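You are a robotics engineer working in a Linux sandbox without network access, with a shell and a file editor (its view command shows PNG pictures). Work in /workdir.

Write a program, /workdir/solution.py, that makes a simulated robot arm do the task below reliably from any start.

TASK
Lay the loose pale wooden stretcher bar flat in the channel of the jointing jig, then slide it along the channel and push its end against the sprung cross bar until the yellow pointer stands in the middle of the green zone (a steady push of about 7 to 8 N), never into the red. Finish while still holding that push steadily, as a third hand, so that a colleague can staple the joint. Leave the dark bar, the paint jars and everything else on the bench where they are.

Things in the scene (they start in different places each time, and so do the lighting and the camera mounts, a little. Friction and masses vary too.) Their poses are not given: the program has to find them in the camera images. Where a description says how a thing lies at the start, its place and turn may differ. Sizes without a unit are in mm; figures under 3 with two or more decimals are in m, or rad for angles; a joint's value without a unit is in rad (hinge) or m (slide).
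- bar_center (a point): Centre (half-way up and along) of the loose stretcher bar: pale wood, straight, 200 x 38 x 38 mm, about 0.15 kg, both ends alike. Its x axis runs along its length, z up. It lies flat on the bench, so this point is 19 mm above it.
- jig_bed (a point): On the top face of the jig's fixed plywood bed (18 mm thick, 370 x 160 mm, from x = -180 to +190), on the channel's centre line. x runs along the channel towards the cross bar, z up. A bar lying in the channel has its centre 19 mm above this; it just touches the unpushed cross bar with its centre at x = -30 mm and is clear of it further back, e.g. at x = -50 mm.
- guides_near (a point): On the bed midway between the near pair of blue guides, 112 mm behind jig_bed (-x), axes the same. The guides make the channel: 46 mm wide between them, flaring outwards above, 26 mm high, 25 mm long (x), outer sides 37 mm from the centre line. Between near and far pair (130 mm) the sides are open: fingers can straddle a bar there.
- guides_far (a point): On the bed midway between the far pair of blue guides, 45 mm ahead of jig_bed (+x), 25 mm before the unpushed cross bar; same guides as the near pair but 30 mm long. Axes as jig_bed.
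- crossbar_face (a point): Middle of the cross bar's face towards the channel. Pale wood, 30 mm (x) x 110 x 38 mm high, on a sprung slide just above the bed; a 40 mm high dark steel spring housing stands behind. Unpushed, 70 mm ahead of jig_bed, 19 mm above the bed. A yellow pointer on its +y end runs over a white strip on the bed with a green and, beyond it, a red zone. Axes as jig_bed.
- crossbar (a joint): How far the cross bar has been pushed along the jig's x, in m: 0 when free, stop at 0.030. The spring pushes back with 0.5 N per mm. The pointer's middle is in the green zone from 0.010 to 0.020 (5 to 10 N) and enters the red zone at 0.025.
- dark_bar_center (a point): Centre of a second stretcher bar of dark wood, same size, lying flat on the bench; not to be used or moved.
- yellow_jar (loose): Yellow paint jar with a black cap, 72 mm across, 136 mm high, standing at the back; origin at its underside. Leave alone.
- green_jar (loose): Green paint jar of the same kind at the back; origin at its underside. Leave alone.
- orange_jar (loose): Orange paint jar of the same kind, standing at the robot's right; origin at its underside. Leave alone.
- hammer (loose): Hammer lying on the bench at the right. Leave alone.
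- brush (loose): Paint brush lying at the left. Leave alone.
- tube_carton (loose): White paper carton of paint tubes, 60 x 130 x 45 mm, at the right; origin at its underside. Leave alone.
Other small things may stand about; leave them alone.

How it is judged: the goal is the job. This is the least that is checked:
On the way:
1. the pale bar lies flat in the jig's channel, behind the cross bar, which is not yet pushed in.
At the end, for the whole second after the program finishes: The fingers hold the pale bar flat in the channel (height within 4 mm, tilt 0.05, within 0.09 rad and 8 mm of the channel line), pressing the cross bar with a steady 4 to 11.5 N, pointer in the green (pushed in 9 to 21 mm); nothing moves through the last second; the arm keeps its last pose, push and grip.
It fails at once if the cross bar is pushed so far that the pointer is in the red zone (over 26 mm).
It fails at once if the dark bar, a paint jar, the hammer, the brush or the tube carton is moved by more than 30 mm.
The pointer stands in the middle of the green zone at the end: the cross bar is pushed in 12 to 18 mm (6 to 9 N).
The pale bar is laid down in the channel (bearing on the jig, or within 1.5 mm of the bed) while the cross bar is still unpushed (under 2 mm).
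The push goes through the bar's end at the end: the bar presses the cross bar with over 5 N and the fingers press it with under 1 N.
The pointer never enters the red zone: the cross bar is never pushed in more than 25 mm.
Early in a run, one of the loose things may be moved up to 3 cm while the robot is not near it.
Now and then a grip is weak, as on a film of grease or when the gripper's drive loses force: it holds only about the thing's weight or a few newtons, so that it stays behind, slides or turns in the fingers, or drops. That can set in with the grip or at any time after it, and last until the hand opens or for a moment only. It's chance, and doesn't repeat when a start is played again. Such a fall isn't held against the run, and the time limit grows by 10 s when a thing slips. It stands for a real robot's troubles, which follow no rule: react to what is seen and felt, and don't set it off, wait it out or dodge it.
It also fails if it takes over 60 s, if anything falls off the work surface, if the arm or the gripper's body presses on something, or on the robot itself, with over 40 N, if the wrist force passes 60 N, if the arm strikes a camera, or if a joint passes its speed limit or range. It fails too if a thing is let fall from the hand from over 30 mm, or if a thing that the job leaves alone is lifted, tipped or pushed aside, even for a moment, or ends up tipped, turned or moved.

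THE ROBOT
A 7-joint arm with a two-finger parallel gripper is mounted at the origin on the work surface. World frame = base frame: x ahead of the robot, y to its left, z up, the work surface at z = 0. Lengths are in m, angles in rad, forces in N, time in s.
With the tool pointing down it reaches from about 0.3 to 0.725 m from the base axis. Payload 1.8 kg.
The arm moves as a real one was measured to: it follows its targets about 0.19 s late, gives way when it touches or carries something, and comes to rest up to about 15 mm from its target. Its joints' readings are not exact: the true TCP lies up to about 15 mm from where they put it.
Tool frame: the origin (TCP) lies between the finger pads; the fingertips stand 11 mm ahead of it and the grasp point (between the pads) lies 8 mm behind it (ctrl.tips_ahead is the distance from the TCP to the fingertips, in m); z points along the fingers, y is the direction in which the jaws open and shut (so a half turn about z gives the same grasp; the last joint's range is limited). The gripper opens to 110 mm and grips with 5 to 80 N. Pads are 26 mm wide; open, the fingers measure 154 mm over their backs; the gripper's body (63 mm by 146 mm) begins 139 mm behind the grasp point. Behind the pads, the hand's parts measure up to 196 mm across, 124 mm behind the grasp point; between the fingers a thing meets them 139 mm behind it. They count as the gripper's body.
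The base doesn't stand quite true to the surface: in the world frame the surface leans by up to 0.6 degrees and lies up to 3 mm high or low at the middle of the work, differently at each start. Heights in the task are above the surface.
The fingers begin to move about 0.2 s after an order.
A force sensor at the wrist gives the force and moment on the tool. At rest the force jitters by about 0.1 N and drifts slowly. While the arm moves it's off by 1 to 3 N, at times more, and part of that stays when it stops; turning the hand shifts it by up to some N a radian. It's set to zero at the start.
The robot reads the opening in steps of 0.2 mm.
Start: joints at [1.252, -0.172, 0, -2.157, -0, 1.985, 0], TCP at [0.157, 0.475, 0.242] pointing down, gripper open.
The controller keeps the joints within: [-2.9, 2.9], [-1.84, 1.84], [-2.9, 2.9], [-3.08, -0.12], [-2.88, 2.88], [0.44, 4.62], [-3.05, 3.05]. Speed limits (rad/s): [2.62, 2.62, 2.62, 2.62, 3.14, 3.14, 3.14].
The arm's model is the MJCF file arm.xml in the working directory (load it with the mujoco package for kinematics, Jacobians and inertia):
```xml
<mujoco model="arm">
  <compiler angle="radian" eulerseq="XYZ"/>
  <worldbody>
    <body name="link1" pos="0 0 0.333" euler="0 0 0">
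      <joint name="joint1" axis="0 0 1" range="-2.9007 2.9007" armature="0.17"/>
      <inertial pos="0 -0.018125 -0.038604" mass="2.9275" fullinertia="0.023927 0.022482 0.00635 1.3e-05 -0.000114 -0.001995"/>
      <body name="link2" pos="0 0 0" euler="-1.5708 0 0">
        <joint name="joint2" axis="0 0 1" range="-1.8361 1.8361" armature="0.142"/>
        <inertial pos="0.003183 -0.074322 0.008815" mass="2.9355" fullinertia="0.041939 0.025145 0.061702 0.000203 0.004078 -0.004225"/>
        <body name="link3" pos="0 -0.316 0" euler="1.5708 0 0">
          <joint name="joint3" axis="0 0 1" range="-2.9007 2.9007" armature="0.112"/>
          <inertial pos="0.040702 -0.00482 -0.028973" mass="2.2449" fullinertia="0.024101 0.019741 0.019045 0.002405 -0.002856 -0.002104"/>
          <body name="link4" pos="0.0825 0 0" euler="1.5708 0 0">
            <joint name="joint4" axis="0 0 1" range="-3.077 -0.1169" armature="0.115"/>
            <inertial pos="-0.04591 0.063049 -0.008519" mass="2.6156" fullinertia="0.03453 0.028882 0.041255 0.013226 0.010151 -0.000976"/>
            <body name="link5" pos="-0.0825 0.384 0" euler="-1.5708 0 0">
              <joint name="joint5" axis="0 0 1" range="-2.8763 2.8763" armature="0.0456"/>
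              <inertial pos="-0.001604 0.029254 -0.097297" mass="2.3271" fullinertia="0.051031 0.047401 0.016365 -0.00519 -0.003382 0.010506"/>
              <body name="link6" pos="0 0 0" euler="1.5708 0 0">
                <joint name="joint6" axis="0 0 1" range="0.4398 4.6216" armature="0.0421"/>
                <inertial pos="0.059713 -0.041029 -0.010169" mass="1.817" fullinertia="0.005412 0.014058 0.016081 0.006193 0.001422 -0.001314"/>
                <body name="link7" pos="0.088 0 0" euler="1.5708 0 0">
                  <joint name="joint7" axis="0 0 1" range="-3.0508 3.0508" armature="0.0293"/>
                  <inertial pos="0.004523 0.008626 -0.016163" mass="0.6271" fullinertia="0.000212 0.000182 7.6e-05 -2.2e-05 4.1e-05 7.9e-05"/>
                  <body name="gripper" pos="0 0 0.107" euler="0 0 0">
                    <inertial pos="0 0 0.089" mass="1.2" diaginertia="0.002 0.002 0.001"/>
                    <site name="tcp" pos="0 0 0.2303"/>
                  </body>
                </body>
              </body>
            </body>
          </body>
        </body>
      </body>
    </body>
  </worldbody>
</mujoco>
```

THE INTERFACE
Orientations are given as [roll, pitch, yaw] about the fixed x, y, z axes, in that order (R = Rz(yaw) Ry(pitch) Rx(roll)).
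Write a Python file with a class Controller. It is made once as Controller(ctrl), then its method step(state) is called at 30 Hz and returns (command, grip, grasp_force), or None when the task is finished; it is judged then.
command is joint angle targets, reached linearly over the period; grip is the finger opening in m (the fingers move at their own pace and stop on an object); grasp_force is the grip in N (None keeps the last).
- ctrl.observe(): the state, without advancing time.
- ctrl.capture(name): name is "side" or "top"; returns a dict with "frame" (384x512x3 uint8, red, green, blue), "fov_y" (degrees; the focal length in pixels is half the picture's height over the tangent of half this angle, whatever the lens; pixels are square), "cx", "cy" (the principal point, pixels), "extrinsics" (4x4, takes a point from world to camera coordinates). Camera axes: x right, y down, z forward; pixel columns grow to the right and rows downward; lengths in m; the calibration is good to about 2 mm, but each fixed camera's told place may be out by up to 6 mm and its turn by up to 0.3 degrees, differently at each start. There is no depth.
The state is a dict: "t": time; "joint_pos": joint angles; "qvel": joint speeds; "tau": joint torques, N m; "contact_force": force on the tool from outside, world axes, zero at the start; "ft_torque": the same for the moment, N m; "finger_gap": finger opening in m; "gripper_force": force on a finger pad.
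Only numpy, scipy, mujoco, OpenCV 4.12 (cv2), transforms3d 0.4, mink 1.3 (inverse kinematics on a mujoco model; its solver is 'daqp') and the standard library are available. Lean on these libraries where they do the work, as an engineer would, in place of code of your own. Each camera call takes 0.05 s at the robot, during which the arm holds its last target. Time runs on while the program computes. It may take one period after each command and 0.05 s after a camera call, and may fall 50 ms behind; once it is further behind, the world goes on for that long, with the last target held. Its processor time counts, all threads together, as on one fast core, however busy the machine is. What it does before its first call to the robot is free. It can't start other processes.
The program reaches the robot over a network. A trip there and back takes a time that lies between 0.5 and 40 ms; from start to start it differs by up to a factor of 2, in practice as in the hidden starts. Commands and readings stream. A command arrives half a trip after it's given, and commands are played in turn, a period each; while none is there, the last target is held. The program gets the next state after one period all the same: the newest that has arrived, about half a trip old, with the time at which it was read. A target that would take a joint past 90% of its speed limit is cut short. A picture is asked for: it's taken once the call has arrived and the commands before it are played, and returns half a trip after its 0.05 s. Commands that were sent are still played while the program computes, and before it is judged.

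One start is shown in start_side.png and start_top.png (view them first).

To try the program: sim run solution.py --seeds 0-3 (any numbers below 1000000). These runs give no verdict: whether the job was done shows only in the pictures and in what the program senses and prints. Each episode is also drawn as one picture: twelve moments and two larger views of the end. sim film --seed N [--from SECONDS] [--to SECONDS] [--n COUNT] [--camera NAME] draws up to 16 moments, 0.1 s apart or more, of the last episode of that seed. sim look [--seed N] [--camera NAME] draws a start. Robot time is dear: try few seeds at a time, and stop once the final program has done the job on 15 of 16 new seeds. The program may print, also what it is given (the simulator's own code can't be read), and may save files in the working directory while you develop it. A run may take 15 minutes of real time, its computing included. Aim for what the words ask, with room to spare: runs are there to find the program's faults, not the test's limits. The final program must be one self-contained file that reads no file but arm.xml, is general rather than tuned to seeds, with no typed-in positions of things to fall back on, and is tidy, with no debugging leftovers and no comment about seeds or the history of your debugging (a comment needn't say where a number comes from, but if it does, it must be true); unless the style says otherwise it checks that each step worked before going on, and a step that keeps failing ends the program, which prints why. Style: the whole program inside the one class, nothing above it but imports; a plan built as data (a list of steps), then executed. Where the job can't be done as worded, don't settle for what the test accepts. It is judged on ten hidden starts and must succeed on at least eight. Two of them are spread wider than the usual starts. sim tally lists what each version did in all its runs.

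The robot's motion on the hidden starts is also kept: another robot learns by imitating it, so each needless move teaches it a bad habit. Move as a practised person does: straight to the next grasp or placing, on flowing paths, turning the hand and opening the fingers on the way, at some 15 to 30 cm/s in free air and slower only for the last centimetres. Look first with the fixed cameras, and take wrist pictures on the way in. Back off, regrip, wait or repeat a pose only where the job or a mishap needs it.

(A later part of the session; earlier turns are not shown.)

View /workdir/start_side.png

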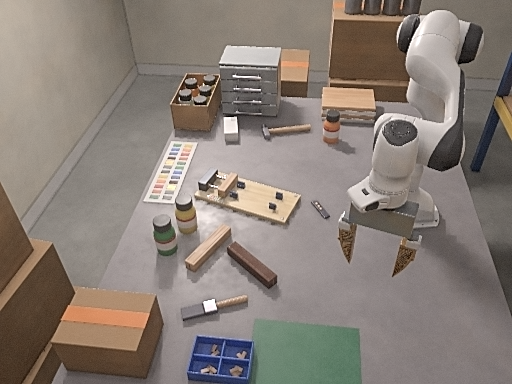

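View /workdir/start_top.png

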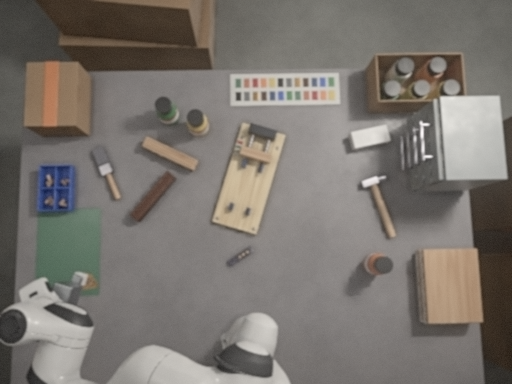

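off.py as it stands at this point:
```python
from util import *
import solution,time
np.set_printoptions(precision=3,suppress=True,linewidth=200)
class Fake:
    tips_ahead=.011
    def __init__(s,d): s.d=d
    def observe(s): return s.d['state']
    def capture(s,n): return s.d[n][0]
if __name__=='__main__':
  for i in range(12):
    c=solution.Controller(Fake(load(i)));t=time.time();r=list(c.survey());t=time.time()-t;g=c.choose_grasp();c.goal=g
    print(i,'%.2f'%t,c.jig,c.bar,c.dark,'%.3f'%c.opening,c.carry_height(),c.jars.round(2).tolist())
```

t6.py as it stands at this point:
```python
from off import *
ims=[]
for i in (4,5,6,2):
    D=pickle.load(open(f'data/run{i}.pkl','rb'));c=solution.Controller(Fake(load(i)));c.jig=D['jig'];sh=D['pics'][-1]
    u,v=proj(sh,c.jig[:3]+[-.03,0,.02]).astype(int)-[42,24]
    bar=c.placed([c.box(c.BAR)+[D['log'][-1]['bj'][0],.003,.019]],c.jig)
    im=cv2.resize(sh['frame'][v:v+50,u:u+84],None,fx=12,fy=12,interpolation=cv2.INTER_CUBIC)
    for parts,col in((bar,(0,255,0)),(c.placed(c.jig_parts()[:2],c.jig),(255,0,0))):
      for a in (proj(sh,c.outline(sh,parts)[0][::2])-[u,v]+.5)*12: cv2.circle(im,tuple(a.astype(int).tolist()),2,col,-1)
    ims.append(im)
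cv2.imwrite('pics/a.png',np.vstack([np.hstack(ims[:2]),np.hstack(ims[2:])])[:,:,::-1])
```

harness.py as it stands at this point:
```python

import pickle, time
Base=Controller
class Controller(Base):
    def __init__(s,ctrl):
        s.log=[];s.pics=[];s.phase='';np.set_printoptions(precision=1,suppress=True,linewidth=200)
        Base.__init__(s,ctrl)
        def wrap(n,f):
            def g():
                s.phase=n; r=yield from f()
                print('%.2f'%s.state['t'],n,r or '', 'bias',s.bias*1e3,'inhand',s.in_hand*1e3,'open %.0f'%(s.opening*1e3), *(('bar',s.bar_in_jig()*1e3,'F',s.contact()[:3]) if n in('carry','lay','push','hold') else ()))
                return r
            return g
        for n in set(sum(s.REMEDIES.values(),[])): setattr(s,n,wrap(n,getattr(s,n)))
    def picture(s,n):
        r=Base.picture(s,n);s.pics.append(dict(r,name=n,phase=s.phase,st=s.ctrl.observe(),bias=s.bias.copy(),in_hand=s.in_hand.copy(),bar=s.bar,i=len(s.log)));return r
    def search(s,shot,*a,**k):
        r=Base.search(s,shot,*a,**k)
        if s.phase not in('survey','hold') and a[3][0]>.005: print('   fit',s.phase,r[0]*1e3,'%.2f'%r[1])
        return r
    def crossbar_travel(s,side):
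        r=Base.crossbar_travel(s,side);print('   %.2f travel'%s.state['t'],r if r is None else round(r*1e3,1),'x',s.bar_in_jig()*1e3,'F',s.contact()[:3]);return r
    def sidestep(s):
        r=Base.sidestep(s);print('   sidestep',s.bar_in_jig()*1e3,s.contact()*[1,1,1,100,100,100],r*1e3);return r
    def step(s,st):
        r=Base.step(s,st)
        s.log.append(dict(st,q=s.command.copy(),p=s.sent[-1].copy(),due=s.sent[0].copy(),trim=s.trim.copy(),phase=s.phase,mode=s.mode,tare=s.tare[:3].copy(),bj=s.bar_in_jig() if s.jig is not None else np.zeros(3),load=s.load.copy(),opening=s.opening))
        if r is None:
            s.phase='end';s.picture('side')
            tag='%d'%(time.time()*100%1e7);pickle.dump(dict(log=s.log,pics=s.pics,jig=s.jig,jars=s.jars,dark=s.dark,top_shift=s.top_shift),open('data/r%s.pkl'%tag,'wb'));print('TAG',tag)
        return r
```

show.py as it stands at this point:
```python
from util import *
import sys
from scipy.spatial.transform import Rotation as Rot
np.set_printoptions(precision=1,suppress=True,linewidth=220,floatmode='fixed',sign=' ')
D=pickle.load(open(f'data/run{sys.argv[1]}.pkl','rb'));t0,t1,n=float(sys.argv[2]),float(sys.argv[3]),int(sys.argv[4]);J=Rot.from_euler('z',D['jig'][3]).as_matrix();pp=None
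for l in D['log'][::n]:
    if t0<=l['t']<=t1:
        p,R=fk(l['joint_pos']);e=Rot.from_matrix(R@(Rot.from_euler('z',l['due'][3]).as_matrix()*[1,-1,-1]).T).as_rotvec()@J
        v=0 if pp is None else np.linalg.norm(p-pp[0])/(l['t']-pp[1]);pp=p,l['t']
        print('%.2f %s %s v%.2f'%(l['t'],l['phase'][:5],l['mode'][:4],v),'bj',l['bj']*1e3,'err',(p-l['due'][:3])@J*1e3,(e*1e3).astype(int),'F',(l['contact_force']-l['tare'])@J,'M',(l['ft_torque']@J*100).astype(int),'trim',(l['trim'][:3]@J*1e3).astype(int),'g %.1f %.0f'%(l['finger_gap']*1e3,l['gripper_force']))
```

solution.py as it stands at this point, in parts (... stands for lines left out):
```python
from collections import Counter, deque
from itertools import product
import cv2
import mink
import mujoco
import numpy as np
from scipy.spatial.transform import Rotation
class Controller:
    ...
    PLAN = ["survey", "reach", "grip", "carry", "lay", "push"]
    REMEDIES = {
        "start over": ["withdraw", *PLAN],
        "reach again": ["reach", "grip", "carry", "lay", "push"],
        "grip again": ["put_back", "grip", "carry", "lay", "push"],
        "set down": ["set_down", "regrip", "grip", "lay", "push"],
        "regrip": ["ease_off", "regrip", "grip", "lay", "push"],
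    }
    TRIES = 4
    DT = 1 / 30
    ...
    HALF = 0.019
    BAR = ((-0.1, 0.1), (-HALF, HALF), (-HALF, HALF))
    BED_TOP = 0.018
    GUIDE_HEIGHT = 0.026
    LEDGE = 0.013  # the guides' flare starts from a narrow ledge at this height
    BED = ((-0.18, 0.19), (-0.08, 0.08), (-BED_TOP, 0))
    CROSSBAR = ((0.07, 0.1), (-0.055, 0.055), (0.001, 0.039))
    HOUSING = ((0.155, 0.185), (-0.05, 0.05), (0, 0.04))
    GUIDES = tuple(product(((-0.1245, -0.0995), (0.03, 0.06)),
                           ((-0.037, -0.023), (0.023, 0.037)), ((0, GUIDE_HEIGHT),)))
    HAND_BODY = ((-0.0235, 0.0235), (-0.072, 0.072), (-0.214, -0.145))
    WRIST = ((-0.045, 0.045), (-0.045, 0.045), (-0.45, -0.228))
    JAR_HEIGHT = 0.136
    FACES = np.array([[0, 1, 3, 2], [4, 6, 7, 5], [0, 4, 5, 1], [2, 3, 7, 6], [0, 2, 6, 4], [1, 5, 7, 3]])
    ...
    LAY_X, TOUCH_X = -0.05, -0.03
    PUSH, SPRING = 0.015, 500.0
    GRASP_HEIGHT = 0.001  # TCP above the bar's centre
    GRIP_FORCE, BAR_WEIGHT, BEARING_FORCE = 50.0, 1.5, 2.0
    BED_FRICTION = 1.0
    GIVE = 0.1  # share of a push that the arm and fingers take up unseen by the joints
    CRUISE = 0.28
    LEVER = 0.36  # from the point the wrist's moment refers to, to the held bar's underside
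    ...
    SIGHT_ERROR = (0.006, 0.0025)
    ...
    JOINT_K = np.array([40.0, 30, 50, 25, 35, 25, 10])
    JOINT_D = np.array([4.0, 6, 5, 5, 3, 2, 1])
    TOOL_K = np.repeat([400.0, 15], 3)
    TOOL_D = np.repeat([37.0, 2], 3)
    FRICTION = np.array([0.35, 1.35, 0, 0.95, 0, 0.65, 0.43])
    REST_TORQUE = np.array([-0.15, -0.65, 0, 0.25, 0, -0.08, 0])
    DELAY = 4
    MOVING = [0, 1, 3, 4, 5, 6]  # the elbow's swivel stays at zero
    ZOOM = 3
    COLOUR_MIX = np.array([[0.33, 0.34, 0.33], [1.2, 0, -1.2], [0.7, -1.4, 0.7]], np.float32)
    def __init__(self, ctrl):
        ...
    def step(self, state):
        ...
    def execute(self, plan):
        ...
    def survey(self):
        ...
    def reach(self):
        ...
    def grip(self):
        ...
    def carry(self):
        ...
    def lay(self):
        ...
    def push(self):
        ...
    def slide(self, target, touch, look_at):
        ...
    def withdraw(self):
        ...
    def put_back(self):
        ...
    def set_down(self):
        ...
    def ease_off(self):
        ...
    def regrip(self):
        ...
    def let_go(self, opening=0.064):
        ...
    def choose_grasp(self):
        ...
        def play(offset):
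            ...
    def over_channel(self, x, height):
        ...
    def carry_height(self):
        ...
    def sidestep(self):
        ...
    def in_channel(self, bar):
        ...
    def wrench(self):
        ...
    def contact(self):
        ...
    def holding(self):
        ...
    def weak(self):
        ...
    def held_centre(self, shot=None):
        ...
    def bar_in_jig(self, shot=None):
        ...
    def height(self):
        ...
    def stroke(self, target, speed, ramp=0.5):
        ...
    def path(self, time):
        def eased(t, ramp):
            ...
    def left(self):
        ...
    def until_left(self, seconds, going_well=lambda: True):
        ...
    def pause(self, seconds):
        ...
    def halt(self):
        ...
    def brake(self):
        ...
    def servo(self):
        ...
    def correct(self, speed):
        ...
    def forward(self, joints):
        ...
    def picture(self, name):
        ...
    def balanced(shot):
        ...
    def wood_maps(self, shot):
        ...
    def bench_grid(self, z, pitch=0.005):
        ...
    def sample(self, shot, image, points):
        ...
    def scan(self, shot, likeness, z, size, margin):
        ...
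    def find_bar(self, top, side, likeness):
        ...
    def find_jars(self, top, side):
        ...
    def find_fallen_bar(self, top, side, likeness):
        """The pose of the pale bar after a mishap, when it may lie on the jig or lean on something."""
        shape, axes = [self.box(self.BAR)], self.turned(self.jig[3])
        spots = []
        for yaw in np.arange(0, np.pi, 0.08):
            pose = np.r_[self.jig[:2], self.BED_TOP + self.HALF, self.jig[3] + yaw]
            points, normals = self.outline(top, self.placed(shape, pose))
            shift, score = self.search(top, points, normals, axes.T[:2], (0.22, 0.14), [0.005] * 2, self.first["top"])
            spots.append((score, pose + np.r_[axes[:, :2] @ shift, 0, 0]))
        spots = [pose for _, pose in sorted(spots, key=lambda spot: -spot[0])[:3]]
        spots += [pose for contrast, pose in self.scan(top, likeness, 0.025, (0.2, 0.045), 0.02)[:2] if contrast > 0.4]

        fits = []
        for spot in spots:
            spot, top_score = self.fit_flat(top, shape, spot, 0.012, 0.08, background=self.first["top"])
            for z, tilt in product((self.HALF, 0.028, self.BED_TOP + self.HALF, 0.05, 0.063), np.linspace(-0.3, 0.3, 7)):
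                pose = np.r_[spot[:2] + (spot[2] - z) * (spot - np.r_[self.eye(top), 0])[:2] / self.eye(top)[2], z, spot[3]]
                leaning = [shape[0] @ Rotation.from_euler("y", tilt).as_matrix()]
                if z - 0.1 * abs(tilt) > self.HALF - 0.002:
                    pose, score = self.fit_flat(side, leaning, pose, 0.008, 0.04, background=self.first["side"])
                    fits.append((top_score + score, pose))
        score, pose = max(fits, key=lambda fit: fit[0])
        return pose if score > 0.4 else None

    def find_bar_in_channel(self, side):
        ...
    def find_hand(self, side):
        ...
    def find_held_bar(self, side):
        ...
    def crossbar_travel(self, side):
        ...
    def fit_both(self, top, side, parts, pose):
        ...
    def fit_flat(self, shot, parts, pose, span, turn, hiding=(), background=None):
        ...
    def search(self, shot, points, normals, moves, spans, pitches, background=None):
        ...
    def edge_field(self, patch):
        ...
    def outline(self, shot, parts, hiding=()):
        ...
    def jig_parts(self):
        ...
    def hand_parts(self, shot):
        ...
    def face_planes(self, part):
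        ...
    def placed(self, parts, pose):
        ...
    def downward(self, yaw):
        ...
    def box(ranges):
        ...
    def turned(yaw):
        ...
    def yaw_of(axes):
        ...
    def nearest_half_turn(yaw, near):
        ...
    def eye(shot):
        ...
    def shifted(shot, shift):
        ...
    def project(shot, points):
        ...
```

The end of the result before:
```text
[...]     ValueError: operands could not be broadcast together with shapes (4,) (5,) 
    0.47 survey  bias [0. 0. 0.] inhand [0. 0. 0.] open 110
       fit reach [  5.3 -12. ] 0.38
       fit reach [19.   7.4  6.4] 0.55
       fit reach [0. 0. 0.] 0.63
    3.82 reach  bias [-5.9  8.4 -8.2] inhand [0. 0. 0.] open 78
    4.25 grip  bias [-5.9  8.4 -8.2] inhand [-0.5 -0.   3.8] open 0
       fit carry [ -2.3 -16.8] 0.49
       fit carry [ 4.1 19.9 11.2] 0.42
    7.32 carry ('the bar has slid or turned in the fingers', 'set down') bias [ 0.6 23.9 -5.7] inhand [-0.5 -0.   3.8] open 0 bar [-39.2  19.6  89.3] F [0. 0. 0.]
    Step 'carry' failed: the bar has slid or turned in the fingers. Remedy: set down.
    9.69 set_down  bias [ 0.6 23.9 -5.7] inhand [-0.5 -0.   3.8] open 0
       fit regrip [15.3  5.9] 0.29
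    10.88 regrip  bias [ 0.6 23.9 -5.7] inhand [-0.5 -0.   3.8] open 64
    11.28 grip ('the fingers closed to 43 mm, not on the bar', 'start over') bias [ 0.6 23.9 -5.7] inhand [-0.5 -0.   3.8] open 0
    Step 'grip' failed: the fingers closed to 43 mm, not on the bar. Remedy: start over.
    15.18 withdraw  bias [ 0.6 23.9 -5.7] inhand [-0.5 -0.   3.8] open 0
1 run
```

```bash
cd /workdir; sed -i 's/np.r_\[axes\[:, :2\] @ shift, 0, 0\]/np.r_[axes[:, :2] @ shift, 0]/' solution.py
python - <<'E'
h=open('harness.py').read()
h=h.replace("        r=Base.step(s,st)\n","        try: r=Base.step(s,st)\n        except Exception:\n            import traceback;print('CRASH',traceback.format_exc());r=None\n")
h=h.replace("    def step(","    def find_fallen_bar(s,*a):\n        r=Base.find_fallen_bar(s,*a);print('   fallen',None if r is None else (np.r_[(r-s.jig)[:3]@s.turned(s.jig[3]),(r-s.jig)[3]]*1e3));return r\n    def step(")
open('harness.py','w').write(h)
E
. fn.sh; inj push 0 9; inj drop 0.11 7
cat > pv.py <<'E'
from off import *
import sys
D=pickle.load(open(f'data/run{sys.argv[1]}.pkl','rb'));ims=[];c=solution.Controller(Fake(load(0)))
for k,p in enumerate(D['pics'][2:]):
    nb=D['pics'][min(k+4,len(D['pics'])-1)]['bar']
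    ctr=p['tcp'] if p['phase']!='survey' else nb[:3]
    u,v=proj(p,ctr).astype(int)-[50,55];f=np.pad(p['frame'],((99,99),(99,99),(0,0)));im=cv2.resize(f[v+99:v+199,u+99:u+199],None,fx=5,fy=5,interpolation=2)
    if p['phase']=='survey':
        q=p if p['name']=='side' else c.shifted(p,D['top_shift'])
        for a in (proj(q,c.outline(q,c.placed([c.box(c.BAR)],nb))[0][::2])-[u,v]+.5)*5: cv2.circle(im,tuple(a.astype(int).tolist()),1,(0,255,0),-1)
    cv2.putText(im,'%s %.1f'%(p['phase'],p['st']['t']),(5,20),0,.7,(255,255,0),2);ims.append(im)
ims=ims[:12]
while len(ims)%4: ims.append(ims[0]*0)
cv2.imwrite(f'pics/pv{sys.argv[1]}.png',np.vstack([np.hstack(ims[i:i+4]) for i in range(0,len(ims),4)])[:,:,::-1])
E
python pv.py 9; python pv.py 7
```

View /workdir/pics/pv9.png

View /workdir/pics/pv7.png

```text
seed 9: ran (28.45 s, 8.57 s of it while the program computed)
    0.48 survey  bias [0. 0. 0.] inhand [0. 0. 0.] open 110
       fit reach [  5.3 -12. ] 0.38
       fit reach [19.   7.4  6.4] 0.56
       fit reach [ 0.   0.  -6.4] 0.62
    3.83 reach  bias [-5.9  8.4 -8.2] inhand [0. 0. 0.] open 78
    4.27 grip  bias [-5.9  8.4 -8.2] inhand [-0.5 -0.   3.8] open 0
       fit carry [ -2.3 -16.6] 0.49
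       fit carry [  4.3  18.  -30.4] 0.42
    7.33 carry ('the bar has slid or turned in the fingers', 'set down') bias [ 0.6 23.4 -5.7] inhand [-0.5 -0.   3.8] open 0 bar [-39.2  19.1  89.3] F [0. 0. 0.]
    Step 'carry' failed: the bar has slid or turned in the fingers. Remedy: set down.
    9.71 set_down  bias [ 0.6 23.4 -5.7] inhand [-0.5 -0.   3.8] open 0
       fit regrip [17.8  6.2] 0.28
    10.93 regrip  bias [ 0.6 23.4 -5.7] inhand [-0.5 -0.   3.8] open 64
    11.32 grip ('the fingers closed to 43 mm, not on the bar', 'start over') bias [ 0.6 23.4 -5.7] inhand [-0.5 -0.   3.8] open 0
    Step 'grip' failed: the fingers closed to 43 mm, not on the bar. Remedy: start over.
    15.22 withdraw  bias [ 0.6 23.4 -5.7] inhand [-0.5 -0.   3.8] open 0
       fallen None
    15.22 survey ('the pale bar is not to be seen', 'start over') bias [ 0.6 23.4 -5.7] inhand [-0.5 -0.   3.8] open 0
    Step 'survey' failed: the pale bar is not to be seen. Remedy: start over.
    18.12 withdraw  bias [ 0.6 23.4 -5.7] inhand [-0.5 -0.   3.8] open 0
       fallen None
    18.12 survey ('the pale bar is not to be seen', 'start over') bias [ 0.6 23.4 -5.7] inhand [-0.5 -0.   3.8] open 0
    Step 'survey' failed: the pale bar is not to be seen. Remedy: start over.
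    21.19 withdraw  bias [ 0.6 23.4 -5.7] inhand [-0.5 -0.   3.8] open 0
       fallen None
    21.19 survey ('the pale bar is not to be seen', 'start over') bias [ 0.6 23.4 -5.7] inhand [-0.5 -0.   3.8] open 0
    Step 'survey' failed: the pale bar is not to be seen. Remedy: start over.
    25.52 withdraw  bias [ 0.6 23.4 -5.7] inhand [-0.5 -0.   3.8] open 0
       fallen None
    25.52 survey ('the pale bar is not to be seen', 'start over') bias [ 0.6 23.4 -5.7] inhand [-0.5 -0.   3.8] open 0
    Giving up, step 'survey' keeps failing: the pale bar is not to be seen.
1 run
seed 7: ran (27.16 s, 2.55 s of it while the program computed)
    0.58 survey  bias [0. 0. 0.] inhand [0. 0. 0.] open 110
       fit reach [ 6.5 -4.2] 0.36
       fit reach [0. 0. 0.] 0.62
       fit reach [ 0.  -0.6  6.4] 0.72
    3.26 reach  bias [-6.8  2.4 -2.7] inhand [0. 0. 0.] open 78
    3.69 grip  bias [-6.8  2.4 -2.7] inhand [-0.2  0.   4.6] open 0
    6.39 carry ('the bar slipped out of the fingers', 'start over') bias [-6.8  2.4 -2.7] inhand [-0.2  0.   4.6] open 0 bar [-63.6  34.5  94.1] F [-0.1 -1.   1.1]
    Step 'carry' failed: the bar slipped out of the fingers. Remedy: start over.
    9.89 withdraw  bias [-6.8  2.4 -2.7] inhand [-0.2  0.   4.6] open 0
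       fallen [-47.5 -14.3  10.    5.2]
    12.22 survey  bias [-6.8  2.4 -2.7] inhand [-0.2  0.   4.6] open 0
       fit reach [-1.8 -4.1] 0.46
       fit reach [0.6 0.  0. ] 0.74
    16.51 reach  bias [ 1.4  2.6 -3.3] inhand [-0.2  0.   4.6] open 78
    16.94 grip  bias [ 1.4  2.6 -3.3] inhand [-0.7  0.   4.6] open 0
       fit carry [-2.5 -4.2] 0.40
       fit carry [-0.7 -7.2 30.4] 0.46
    18.59 carry  bias [ 1.6  1.6 -0.8] inhand [-0.7  0.   4.6] open 0 bar [-50.1  -1.3  77.9] F [-0.2 -0.  -0.5]
       sidestep [-48.9  -2.   29.7] [ -0.5  -2.2   1.6 -76.2  11.2  17.2] [-0.9 -4.1  2.  17.2]
    21.26 lay  bias [ 1.6  1.6 -0.8] inhand [-0.7  0.   4.6] open 0 bar [-48.   -7.5  12.5] F [-1.5  0.   3.9]
       fit push [1.4] 0.50
       22.46 travel 5.0 x [-23.4 -10.6  12.9] F [-1.7  0.1  2. ]
       fit push [-2.8] 0.55
       23.54 travel 13.4 x [-12.4 -11.2  13.2] F [-8.   0.6  2.1]
       fit push [-2.2] 0.55
       24.62 travel 13.4 x [-12.3 -11.2  13.2] F [-7.7  0.5  1.6]
       fit push [-2.4] 0.53
       25.69 travel 14.0 x [-11.8 -11.2  13.2] F [-8.1  0.4  2.3]
    25.69 push  bias [ 1.6  1.6 -0.8] inhand [-0.7  0.   4.6] open 0 bar [-11.8 -11.2  13.2] F [-8.1  0.4  2.3]
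1 run
```

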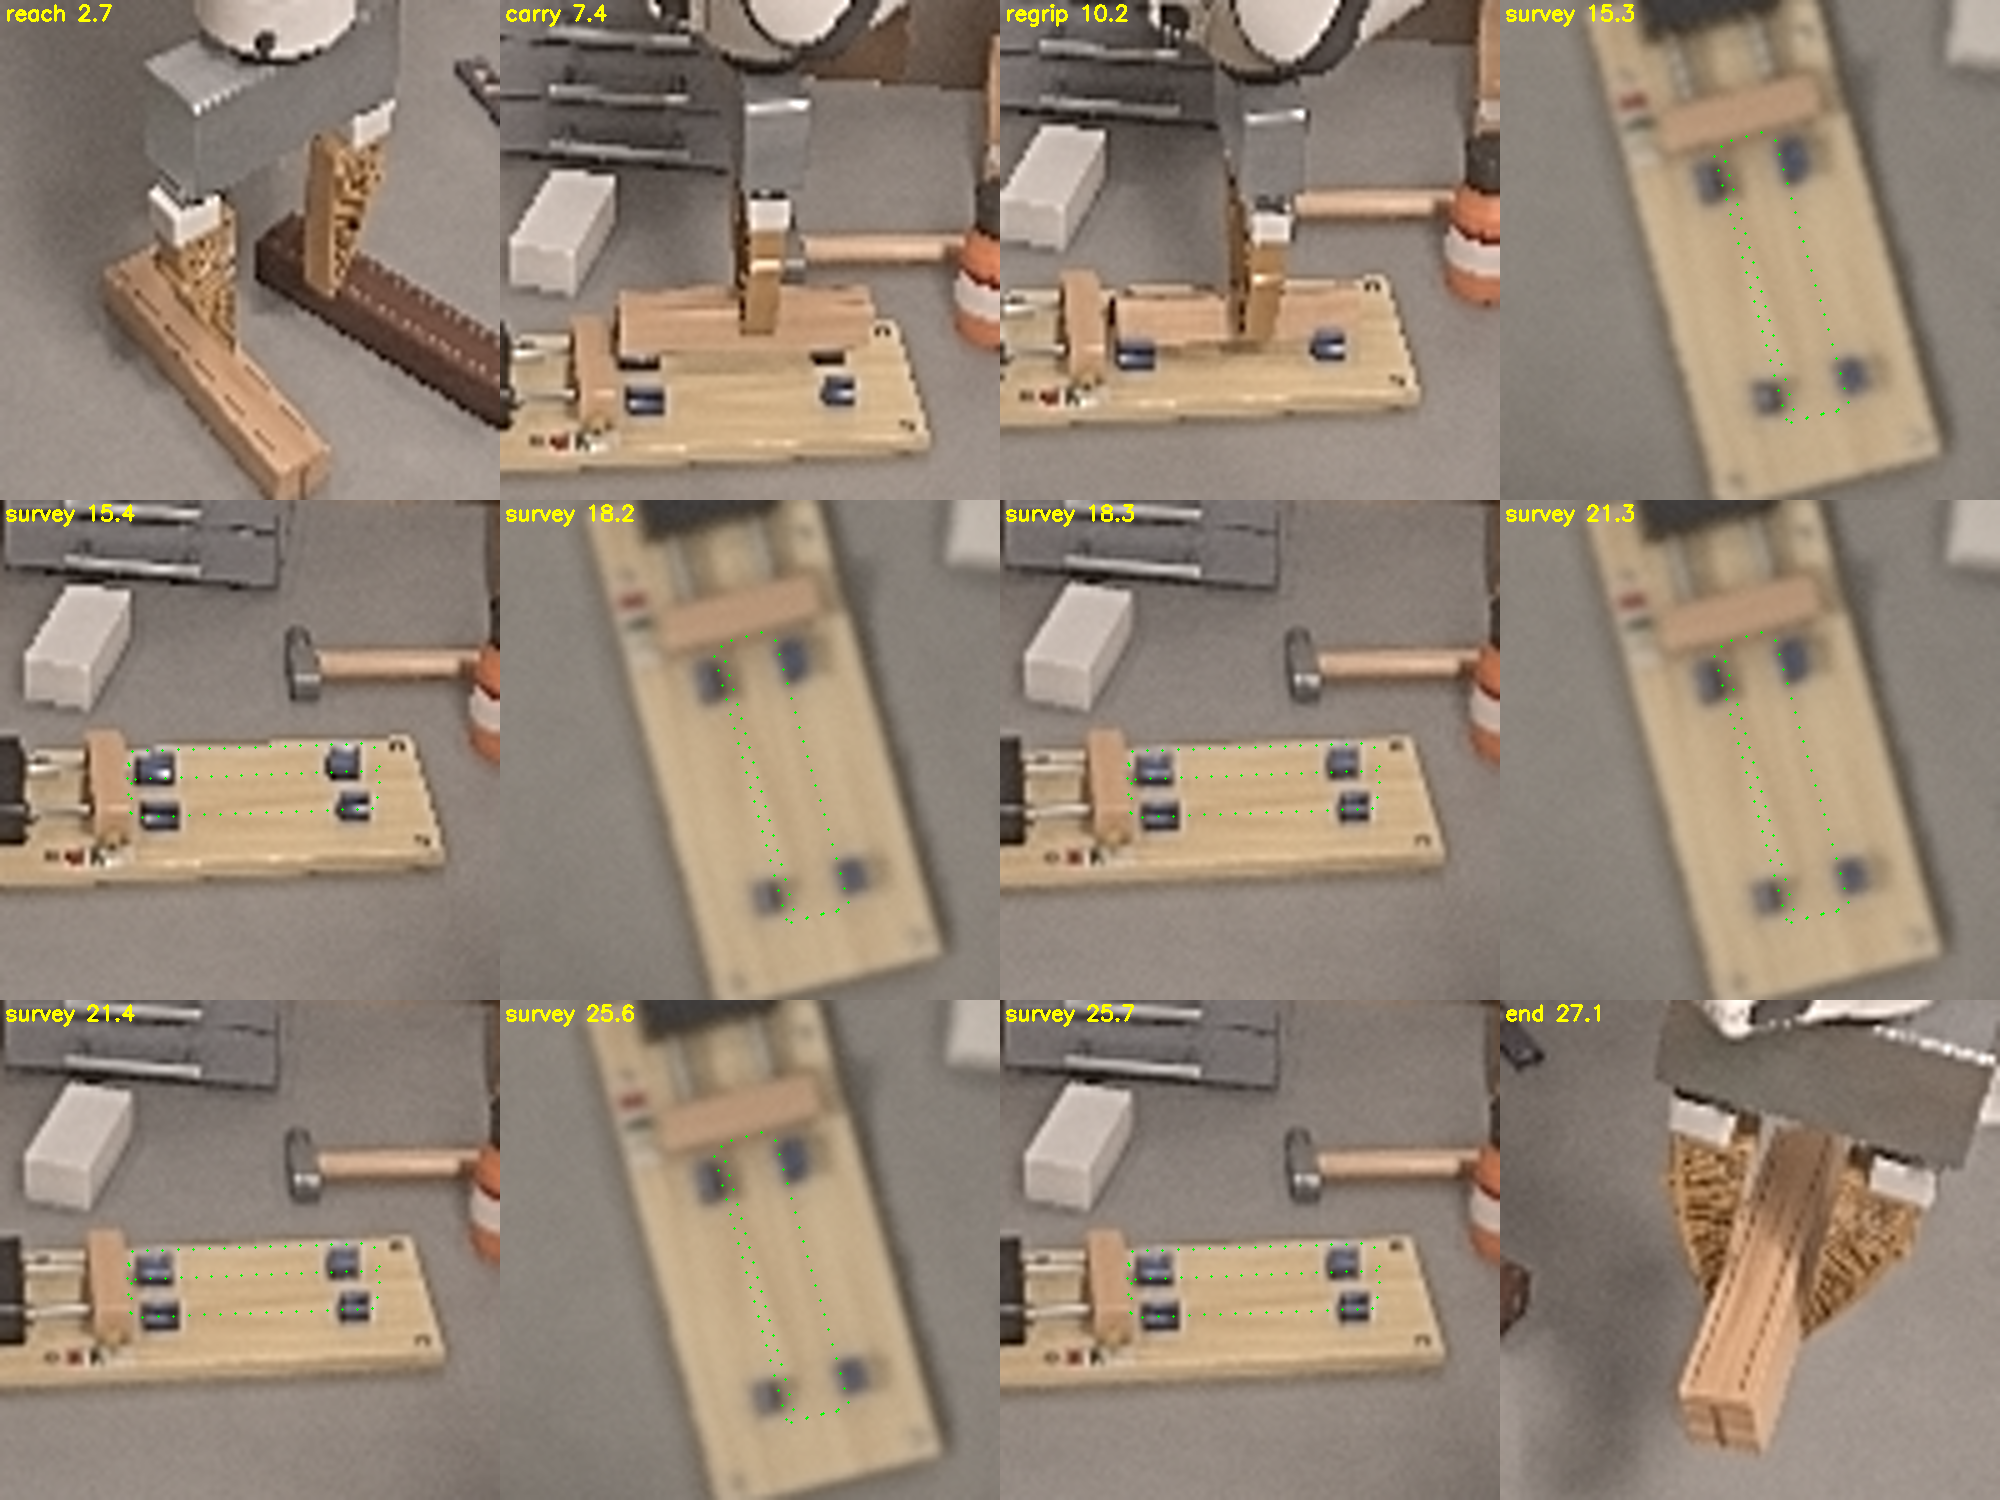

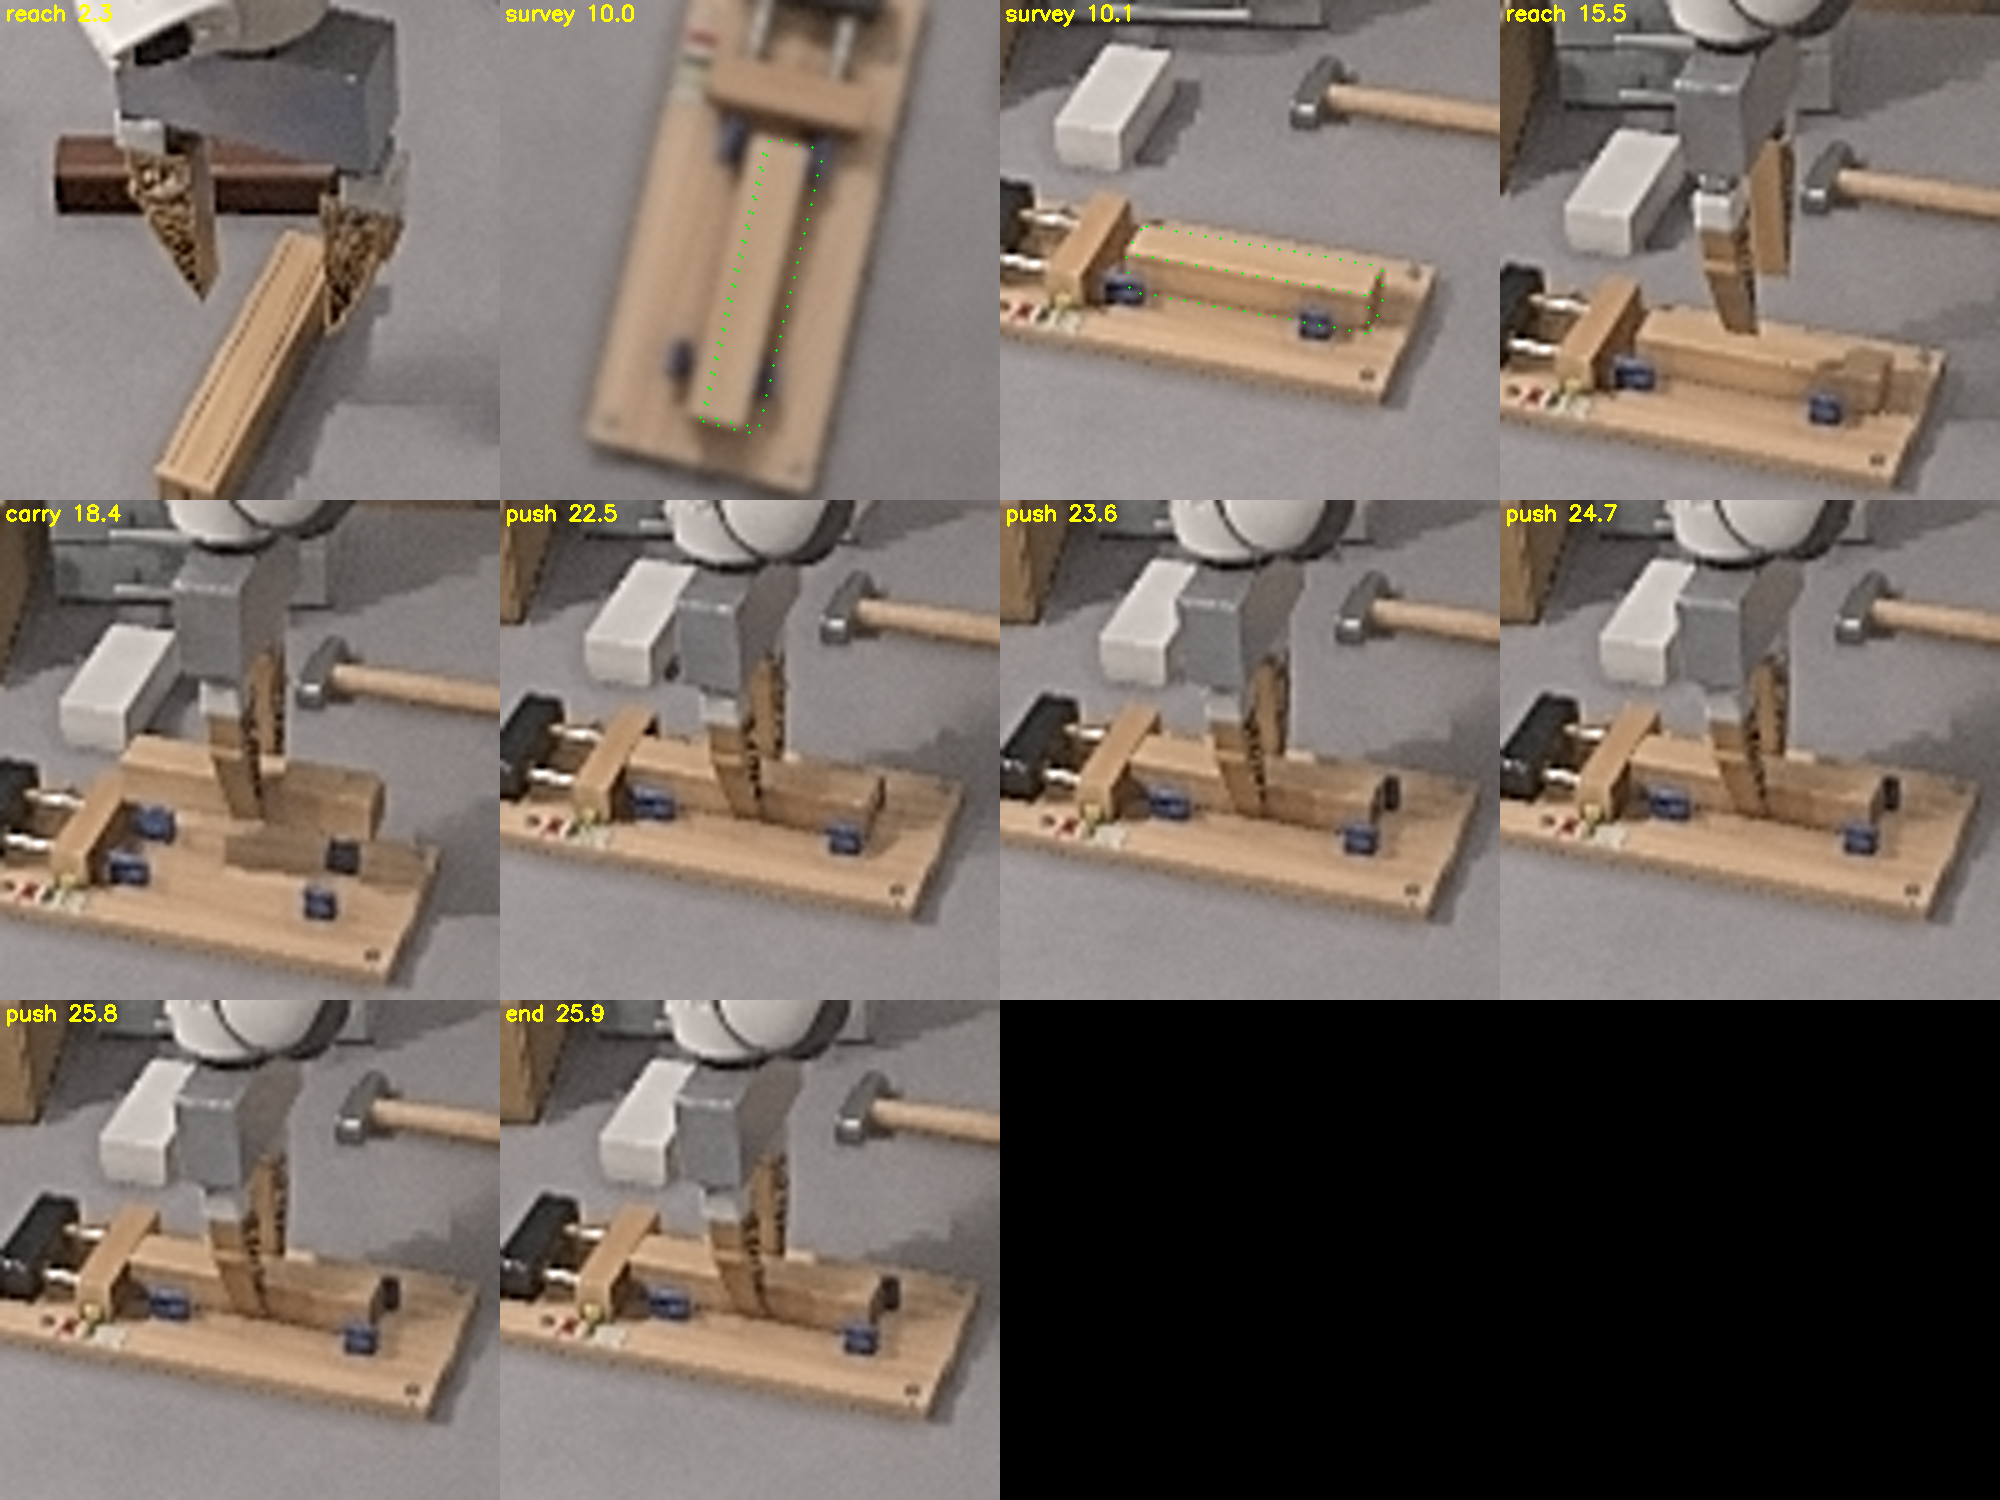

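```bash
cd /workdir; cat > t6.py <<'E'
from off import *
D=pickle.load(open(f'data/run9.pkl','rb'));c=solution.Controller(Fake(load(0)));c.jig=D['jig'];P=D['pics'];c.first={'side':P[1]};ims=[]
def show(sh,ctr,sets):
    u,v=proj(sh,ctr).astype(int)-[42,45];im=cv2.resize(sh['frame'][v:v+70,u:u+84],None,fx=8,fy=8,interpolation=2)
    for parts,col in sets:
      for a in (proj(sh,c.outline(sh,parts)[0])-[u,v]+.5)*8: cv2.circle(im,tuple(a.astype(int).tolist()),1,col,-1)
    ims.append(im)
b=[c.box(c.BAR)];print(P[2]['bar'],P[3]['bar'])
show(P[1],P[2]['bar'][:3]+[0,0,.05],[(c.placed(b,P[2]['bar']),(0,255,0))])
c.find_hand(P[2]);show(P[2],P[2]['bar'][:3]+[0,0,.05],[(c.placed(b,P[3]['bar']),(0,255,0)),(c.hand_parts(P[2])[:-1],(255,0,0))])
c.find_hand(P[3]);c.in_hand=P[3]['in_hand'];show(P[3],P[3]['tcp'],[([b[0]@P[3]['axes'].T+c.held_centre(P[3])],(0,255,0)),(c.hand_parts(P[3])[:-1],(255,0,0))])
cv2.imwrite('pics/a.png',np.hstack(ims)[:,:,::-1])
E
python t6.py; python show.py 9 3.5 5.2 2;  python show.py 9 8.5 11.8 4
```

View /workdir/pics/a.png

```text
[ 0.432  0.327  0.019 -0.857] [ 0.451  0.335  0.019 -0.854]
3.53 reach free v0.00 bj [  61.3  551.4   27.1] err [-1.7  0.7  2.6] [  0   0  12] F [-0.2 -0.9 -0.2] M [  2 -10   1] trim [ 0  1  2] g 78.0 0
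3.60 reach free v0.11 bj [  61.3  551.4   19.8] err [-1.7  0.7  2.5] [  0   1  12] F [ 0.0 -0.5 -0.3] M [ 2 -8  2] trim [ 0  1  2] g 78.0 0
3.67 reach free v0.09 bj [  61.4  551.4   13.6] err [-1.6  0.7  2.6] [  0   1  12] F [-0.2 -0.7 -0.9] M [  1 -10   1] trim [ 1  1  2] g 78.0 0
3.73 reach free v0.07 bj [  61.7  551.4    9.1] err [-1.3  0.7  2.7] [  0   0  12] F [-0.2 -1.2 -1.4] M [ 1 -9  0] trim [ 1  1  2] g 78.0 0
3.80 reach free v0.04 bj [  62.1  551.4    6.3] err [-0.9  0.7  2.8] [  0   0  12] F [ 0.3 -0.9 -1.1] M [  1 -10   0] trim [ 1  1  2] g 78.0 0
3.87 grip free v0.02 bj [  62.5  551.2    5.1] err [-0.5  0.5  2.9] [  0   0  11] F [ 0.1  0.0  1.9] M [  1 -11   1] trim [ 1  1  1] g 78.0 0
3.93 grip free v0.01 bj [  62.6  550.9    4.9] err [-0.4  0.2  2.9] [ 0  0  9] F [ 0.2  0.1  2.0] M [  2 -14   0] trim [ 1  1  1] g 78.0 0
4.00 grip free v0.00 bj [  62.7  550.6    4.9] err [-0.3 -0.1  2.9] [ 0  0  7] F [-0.0  0.1  1.3] M [ 0 -8  0] trim [ 1  1  0] g 78.0 0
4.07 grip free v0.00 bj [  62.8  550.4    4.9] err [-0.2 -0.3  2.9] [ 0  0  5] F [-0.2  0.1  1.2] M [ 0 -6  0] trim [ 1  1  0] g 77.4 0
4.13 grip free v0.00 bj [  62.9  550.2    4.9] err [-0.1 -0.5  2.9] [ 0  0  3] F [ 0.1  0.0  1.5] M [  0 -11   0] trim [ 1  1  0] g 60.9 0
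4.20 grip free v0.00 bj [  62.7  550.1    4.8] err [-0.3 -0.6  2.8] [ 0  0  2] F [-1.3  0.4  0.5] M [ 46 -45  -9] trim [ 1  1  0] g 36.0 38
4.27 carry free v0.00 bj [  62.7  550.5    1.0] err [-0.1 -0.6  2.8] [ 0  0  1] F [-0.1  0.0  2.4] M [  6 -15   3] trim [ 1  1 -1] g 35.8 50
4.33 carry free v0.00 bj [  62.7  550.5    1.0] err [-0.1 -0.6  2.8] [ 0  0  0] F [-0.2  0.3  2.6] M [  7 -13   4] trim [ 1  1 -2] g 35.8 50
4.40 carry free v0.00 bj [  62.7  550.5    1.0] err [-0.1 -0.6  2.8] [ 0  0  0] F [-0.2  0.3  2.6] M [  8 -12   4] trim [ 1  1 -2] g 35.8 50
4.47 carry free v0.00 bj [  62.8  550.6    1.2] err [-0.0 -0.5  2.7] [ 0  0  0] F [-0.3  0.1 -0.8] M [ 0 -8  0] trim [ 1  1 -2] g 35.8 50
4.53 carry free v0.02 bj [  62.9  550.6    2.4] err [ 0.2 -0.5  1.5] [ 0  0 -1] F [-0.2  0.0 -1.3] M [  3 -11   0] trim [ 1  1 -2] g 35.8 50
4.60 carry free v0.06 bj [  62.9  550.6    6.1] err [ 0.1 -0.5 -0.3] [ 0 -1 -1] F [-0.2  0.0 -2.0] M [ 3 -9  1] trim [ 1  2 -3] g 35.8 50
4.67 carry free v0.11 bj [  62.9  550.6   13.4] err [ 0.2 -0.5 -2.2] [ 0  0 -1] F [-0.4 -0.1 -2.3] M [ 2 -8  0] trim [ 1  2 -3] g 35.8 50
4.73 carry free v0.16 bj [  63.2  550.8   24.1] err [ 0.4 -0.4 -3.8] [ 0  0 -1] F [-0.2 -0.9 -2.1] M [  2 -10   0] trim [ 1  2 -3] g 35.8 50
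4.80 carry free v0.20 bj [  63.6  550.9   37.1] err [ 0.8 -0.2 -5.0] [ 0  0 -2] F [-0.1 -0.5 -1.1] M [  1 -11   1] trim [ 1  2 -3] g 35.8 50
4.87 carry free v0.21 bj [  63.9  551.0   51.1] err [ 1.1 -0.1 -5.7] [ 0  0 -2] F [ 0.3  0.5 -0.1] M [ 10 -12   0] trim [ 1  2 -3] g 35.8 50
4.93 carry free v0.20 bj [  63.9  550.1   64.3] err [ 1.4  0.0 -6.0] [ 0  0 -5] F [-0.3  1.4  0.8] M [ 16 -15   1] trim [ 1  2 -3] g 35.8 50
5.00 carry free v0.17 bj [  63.3  546.9   75.1] err [ 1.4  0.1 -5.9] [  0  -1 -10] F [ 0.0  1.1  0.9] M [ 20 -11   0] trim [ 1  2 -3] g 35.8 50
5.07 carry free v0.15 bj [  61.8  540.6   82.7] err [ 1.2  0.2 -5.6] [  0   0 -14] F [ 0.3  1.9  1.1] M [ 25 -15   0] trim [ 1  2 -3] g 35.8 50
5.13 carry free v0.16 bj [  59.8  530.8   86.9] err [ 1.2  0.4 -5.3] [  0   0 -16] F [ 0.1  1.6  1.3] M [ 31 -29   0] trim [ 1  2 -3] g 35.8 50
5.20 carry free v0.21 bj [  56.8  517.5   88.5] err [ 1.1  0.7 -4.8] [  0   0 -17] F [-0.2  1.3  0.6] M [ 21 -12   0] trim [ 1  2 -3] g 35.8 50
8.61 set_d free v0.00 bj [-49.9  -0.6  61.0] err [ 0.2 -0.6 -0.1] [ 1  1  1] F [-0.1  1.0 -0.2] M [-6  1  1] trim [ 1  0  1] g 35.8 50
8.74 set_d free v0.04 bj [-49.8  -0.6  55.5] err [ 0.2 -0.6 -0.4] [ 1  1  1] F [ 0.2  1.1  0.1] M [-4  0  0] trim [ 1  0  1] g 35.8 50
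8.88 set_d free v0.04 bj [-49.9  -0.6  50.6] err [ 0.1 -0.6  0.1] [ 1  1  1] F [ 0.6  0.7 -0.3] M [-5  2  0] trim [ 1  1  2] g 35.8 50
9.01 set_d free v0.03 bj [-49.9  -0.6  46.1] err [ 0.1 -0.6  0.9] [ 0  0  1] F [ 0.2  0.7 -0.4] M [-5  0  1] trim [ 0  1  2] g 35.8 50
9.14 set_d free v0.03 bj [-50.0  -0.5  41.4] err [-0.0 -0.5  1.6] [ 0  0  1] F [-0.1  0.7  0.4] M [-10   2   3] trim [ 0  1  2] g 35.8 50
9.28 set_d free v0.03 bj [-48.5  -1.8  37.8] err [ 1.5 -1.8  3.3] [-3 -4  1] F [-0.1 -1.2  1.2] M [-63  16  13] trim [ 0  1  2] g 35.8 50
9.41 set_d free v0.01 bj [-47.8  -2.6  36.3] err [ 2.2 -2.6  7.1] [-5 -6  1] F [-1.1  0.1  6.1] M [-15  50  -2] trim [ 0  2  0] g 37.6 5
9.54 set_d free v0.01 bj [-47.5  -2.9  35.5] err [ 2.4 -2.9 11.7] [-6 -7  1] F [-1.4 -0.6  7.5] M [-27  56  -3] trim [ 0  3 -2] g 37.6 5
9.68 set_d free v0.01 bj [-47.2  -3.5  34.1] err [ 2.8 -3.5 14.2] [-8 -9  0] F [-1.7 -0.9  8.3] M [-41  62  -3] trim [-1  5 -7] g 38.1 5
9.81 regri free v0.01 bj [-47.3  -4.0  32.7] err [-0.2 -0.3 -1.0] [-8 -9  0] F [-0.1 -2.4  8.6] M [-88   9  -3] trim [-1  5 -7] g 38.7 5
9.94 regri free v0.00 bj [-47.3  -4.2  33.1] err [-0.1 -0.5 -0.7] [-8 -9  0] F [ 0.1 -0.9  4.5] M [-44   4  -2] trim [-1  5 -6] g 39.1 2
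10.07 regri free v0.03 bj [-49.5  -2.1  31.3] err [-2.3  1.6 -2.4] [-2 -2  0] F [-0.1  0.7  1.9] M [-2  0  1] trim [-1  5 -6] g 61.6 0
10.29 regri free v0.02 bj [-51.7   0.0  29.5] err [-4.5  3.7 -4.2] [ 3  4  0] F [ 0.3  0.5  2.1] M [-10  -4   2] trim [ 0  3 -4] g 64.1 0
10.43 regri free v0.02 bj [-50.0  -0.8  28.8] err [-3.4  2.6 -4.2] [ 3  4  0] F [-0.3  0.6  2.1] M [-2  6  1] trim [ 1  2 -3] g 64.1 0
10.56 regri free v0.05 bj [-44.4  -2.3  25.4] err [-0.8  0.4 -3.9] [ 4  5 -3] F [ 0.1  0.9  1.9] M [-7 -1  1] trim [ 2  2 -1] g 64.1 0
10.69 regri free v0.05 bj [-38.6  -2.4  21.2] err [ 0.7 -0.7 -3.0] [ 6  8 -4] F [ 0.0  0.4  1.5] M [-6 -4  1] trim [ 1  2  0] g 64.1 0
10.82 regri free v0.04 bj [-34.6  -1.4  17.8] err [ 0.7 -0.8 -1.5] [ 8 10 -3] F [ 0.5  0.7  1.7] M [-4 -5  2] trim [ 0  2  1] g 64.1 0
10.96 grip free v0.02 bj [-32.6  -0.9  16.7] err [ 0.3 -0.9  0.2] [ 8  9 -2] F [-0.2  0.3  1.6] M [-3 -4  0] trim [ 0  2  1] g 64.1 0
11.09 grip free v0.00 bj [-32.6  -0.9  16.7] err [ 0.1 -0.9  0.5] [ 8  9 -1] F [-0.1  0.0  1.5] M [-4 -2  1] trim [ 0  2  1] g 64.1 0
11.22 grip free v0.03 bj [-31.3  -4.6  17.7] err [ 1.4 -4.6  1.6] [ 0  3 -2] F [ -0.8 -11.6   4.4] M [-396   66    1] trim [ 0  3  1] g 47.0 6
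11.36 withd free v0.02 bj [-32.1  -6.8  18.1] err [ 0.5 -6.8  1.9] [-3  0 -6] F [-0.8 -1.5  3.3] M [-47  20   3] trim [ 0  6  0] g 43.1 50
11.49 withd free v0.01 bj [-31.8  -6.2  18.5] err [ 0.8 -6.2  2.3] [-3  0 -4] F [ 0.2 -3.0  0.6] M [-94  -2   1] trim [ 0  8  0] g 43.1 50
11.62 withd free v0.03 bj [-31.5  -4.7  22.2] err [ 1.1 -4.7  1.7] [-4 -1 -2] F [-0.7 -1.5 -2.3] M [-32  -3  -1] trim [ 0  9  0] g 43.1 50
11.76 withd free v0.11 bj [-31.9   0.1  36.3] err [ 0.7  0.1 -1.0] [-1  0  3] F [ 0.6  0.1 -2.8] M [-5 -6  1] trim [ 0  9 -1] g 43.1 50
```

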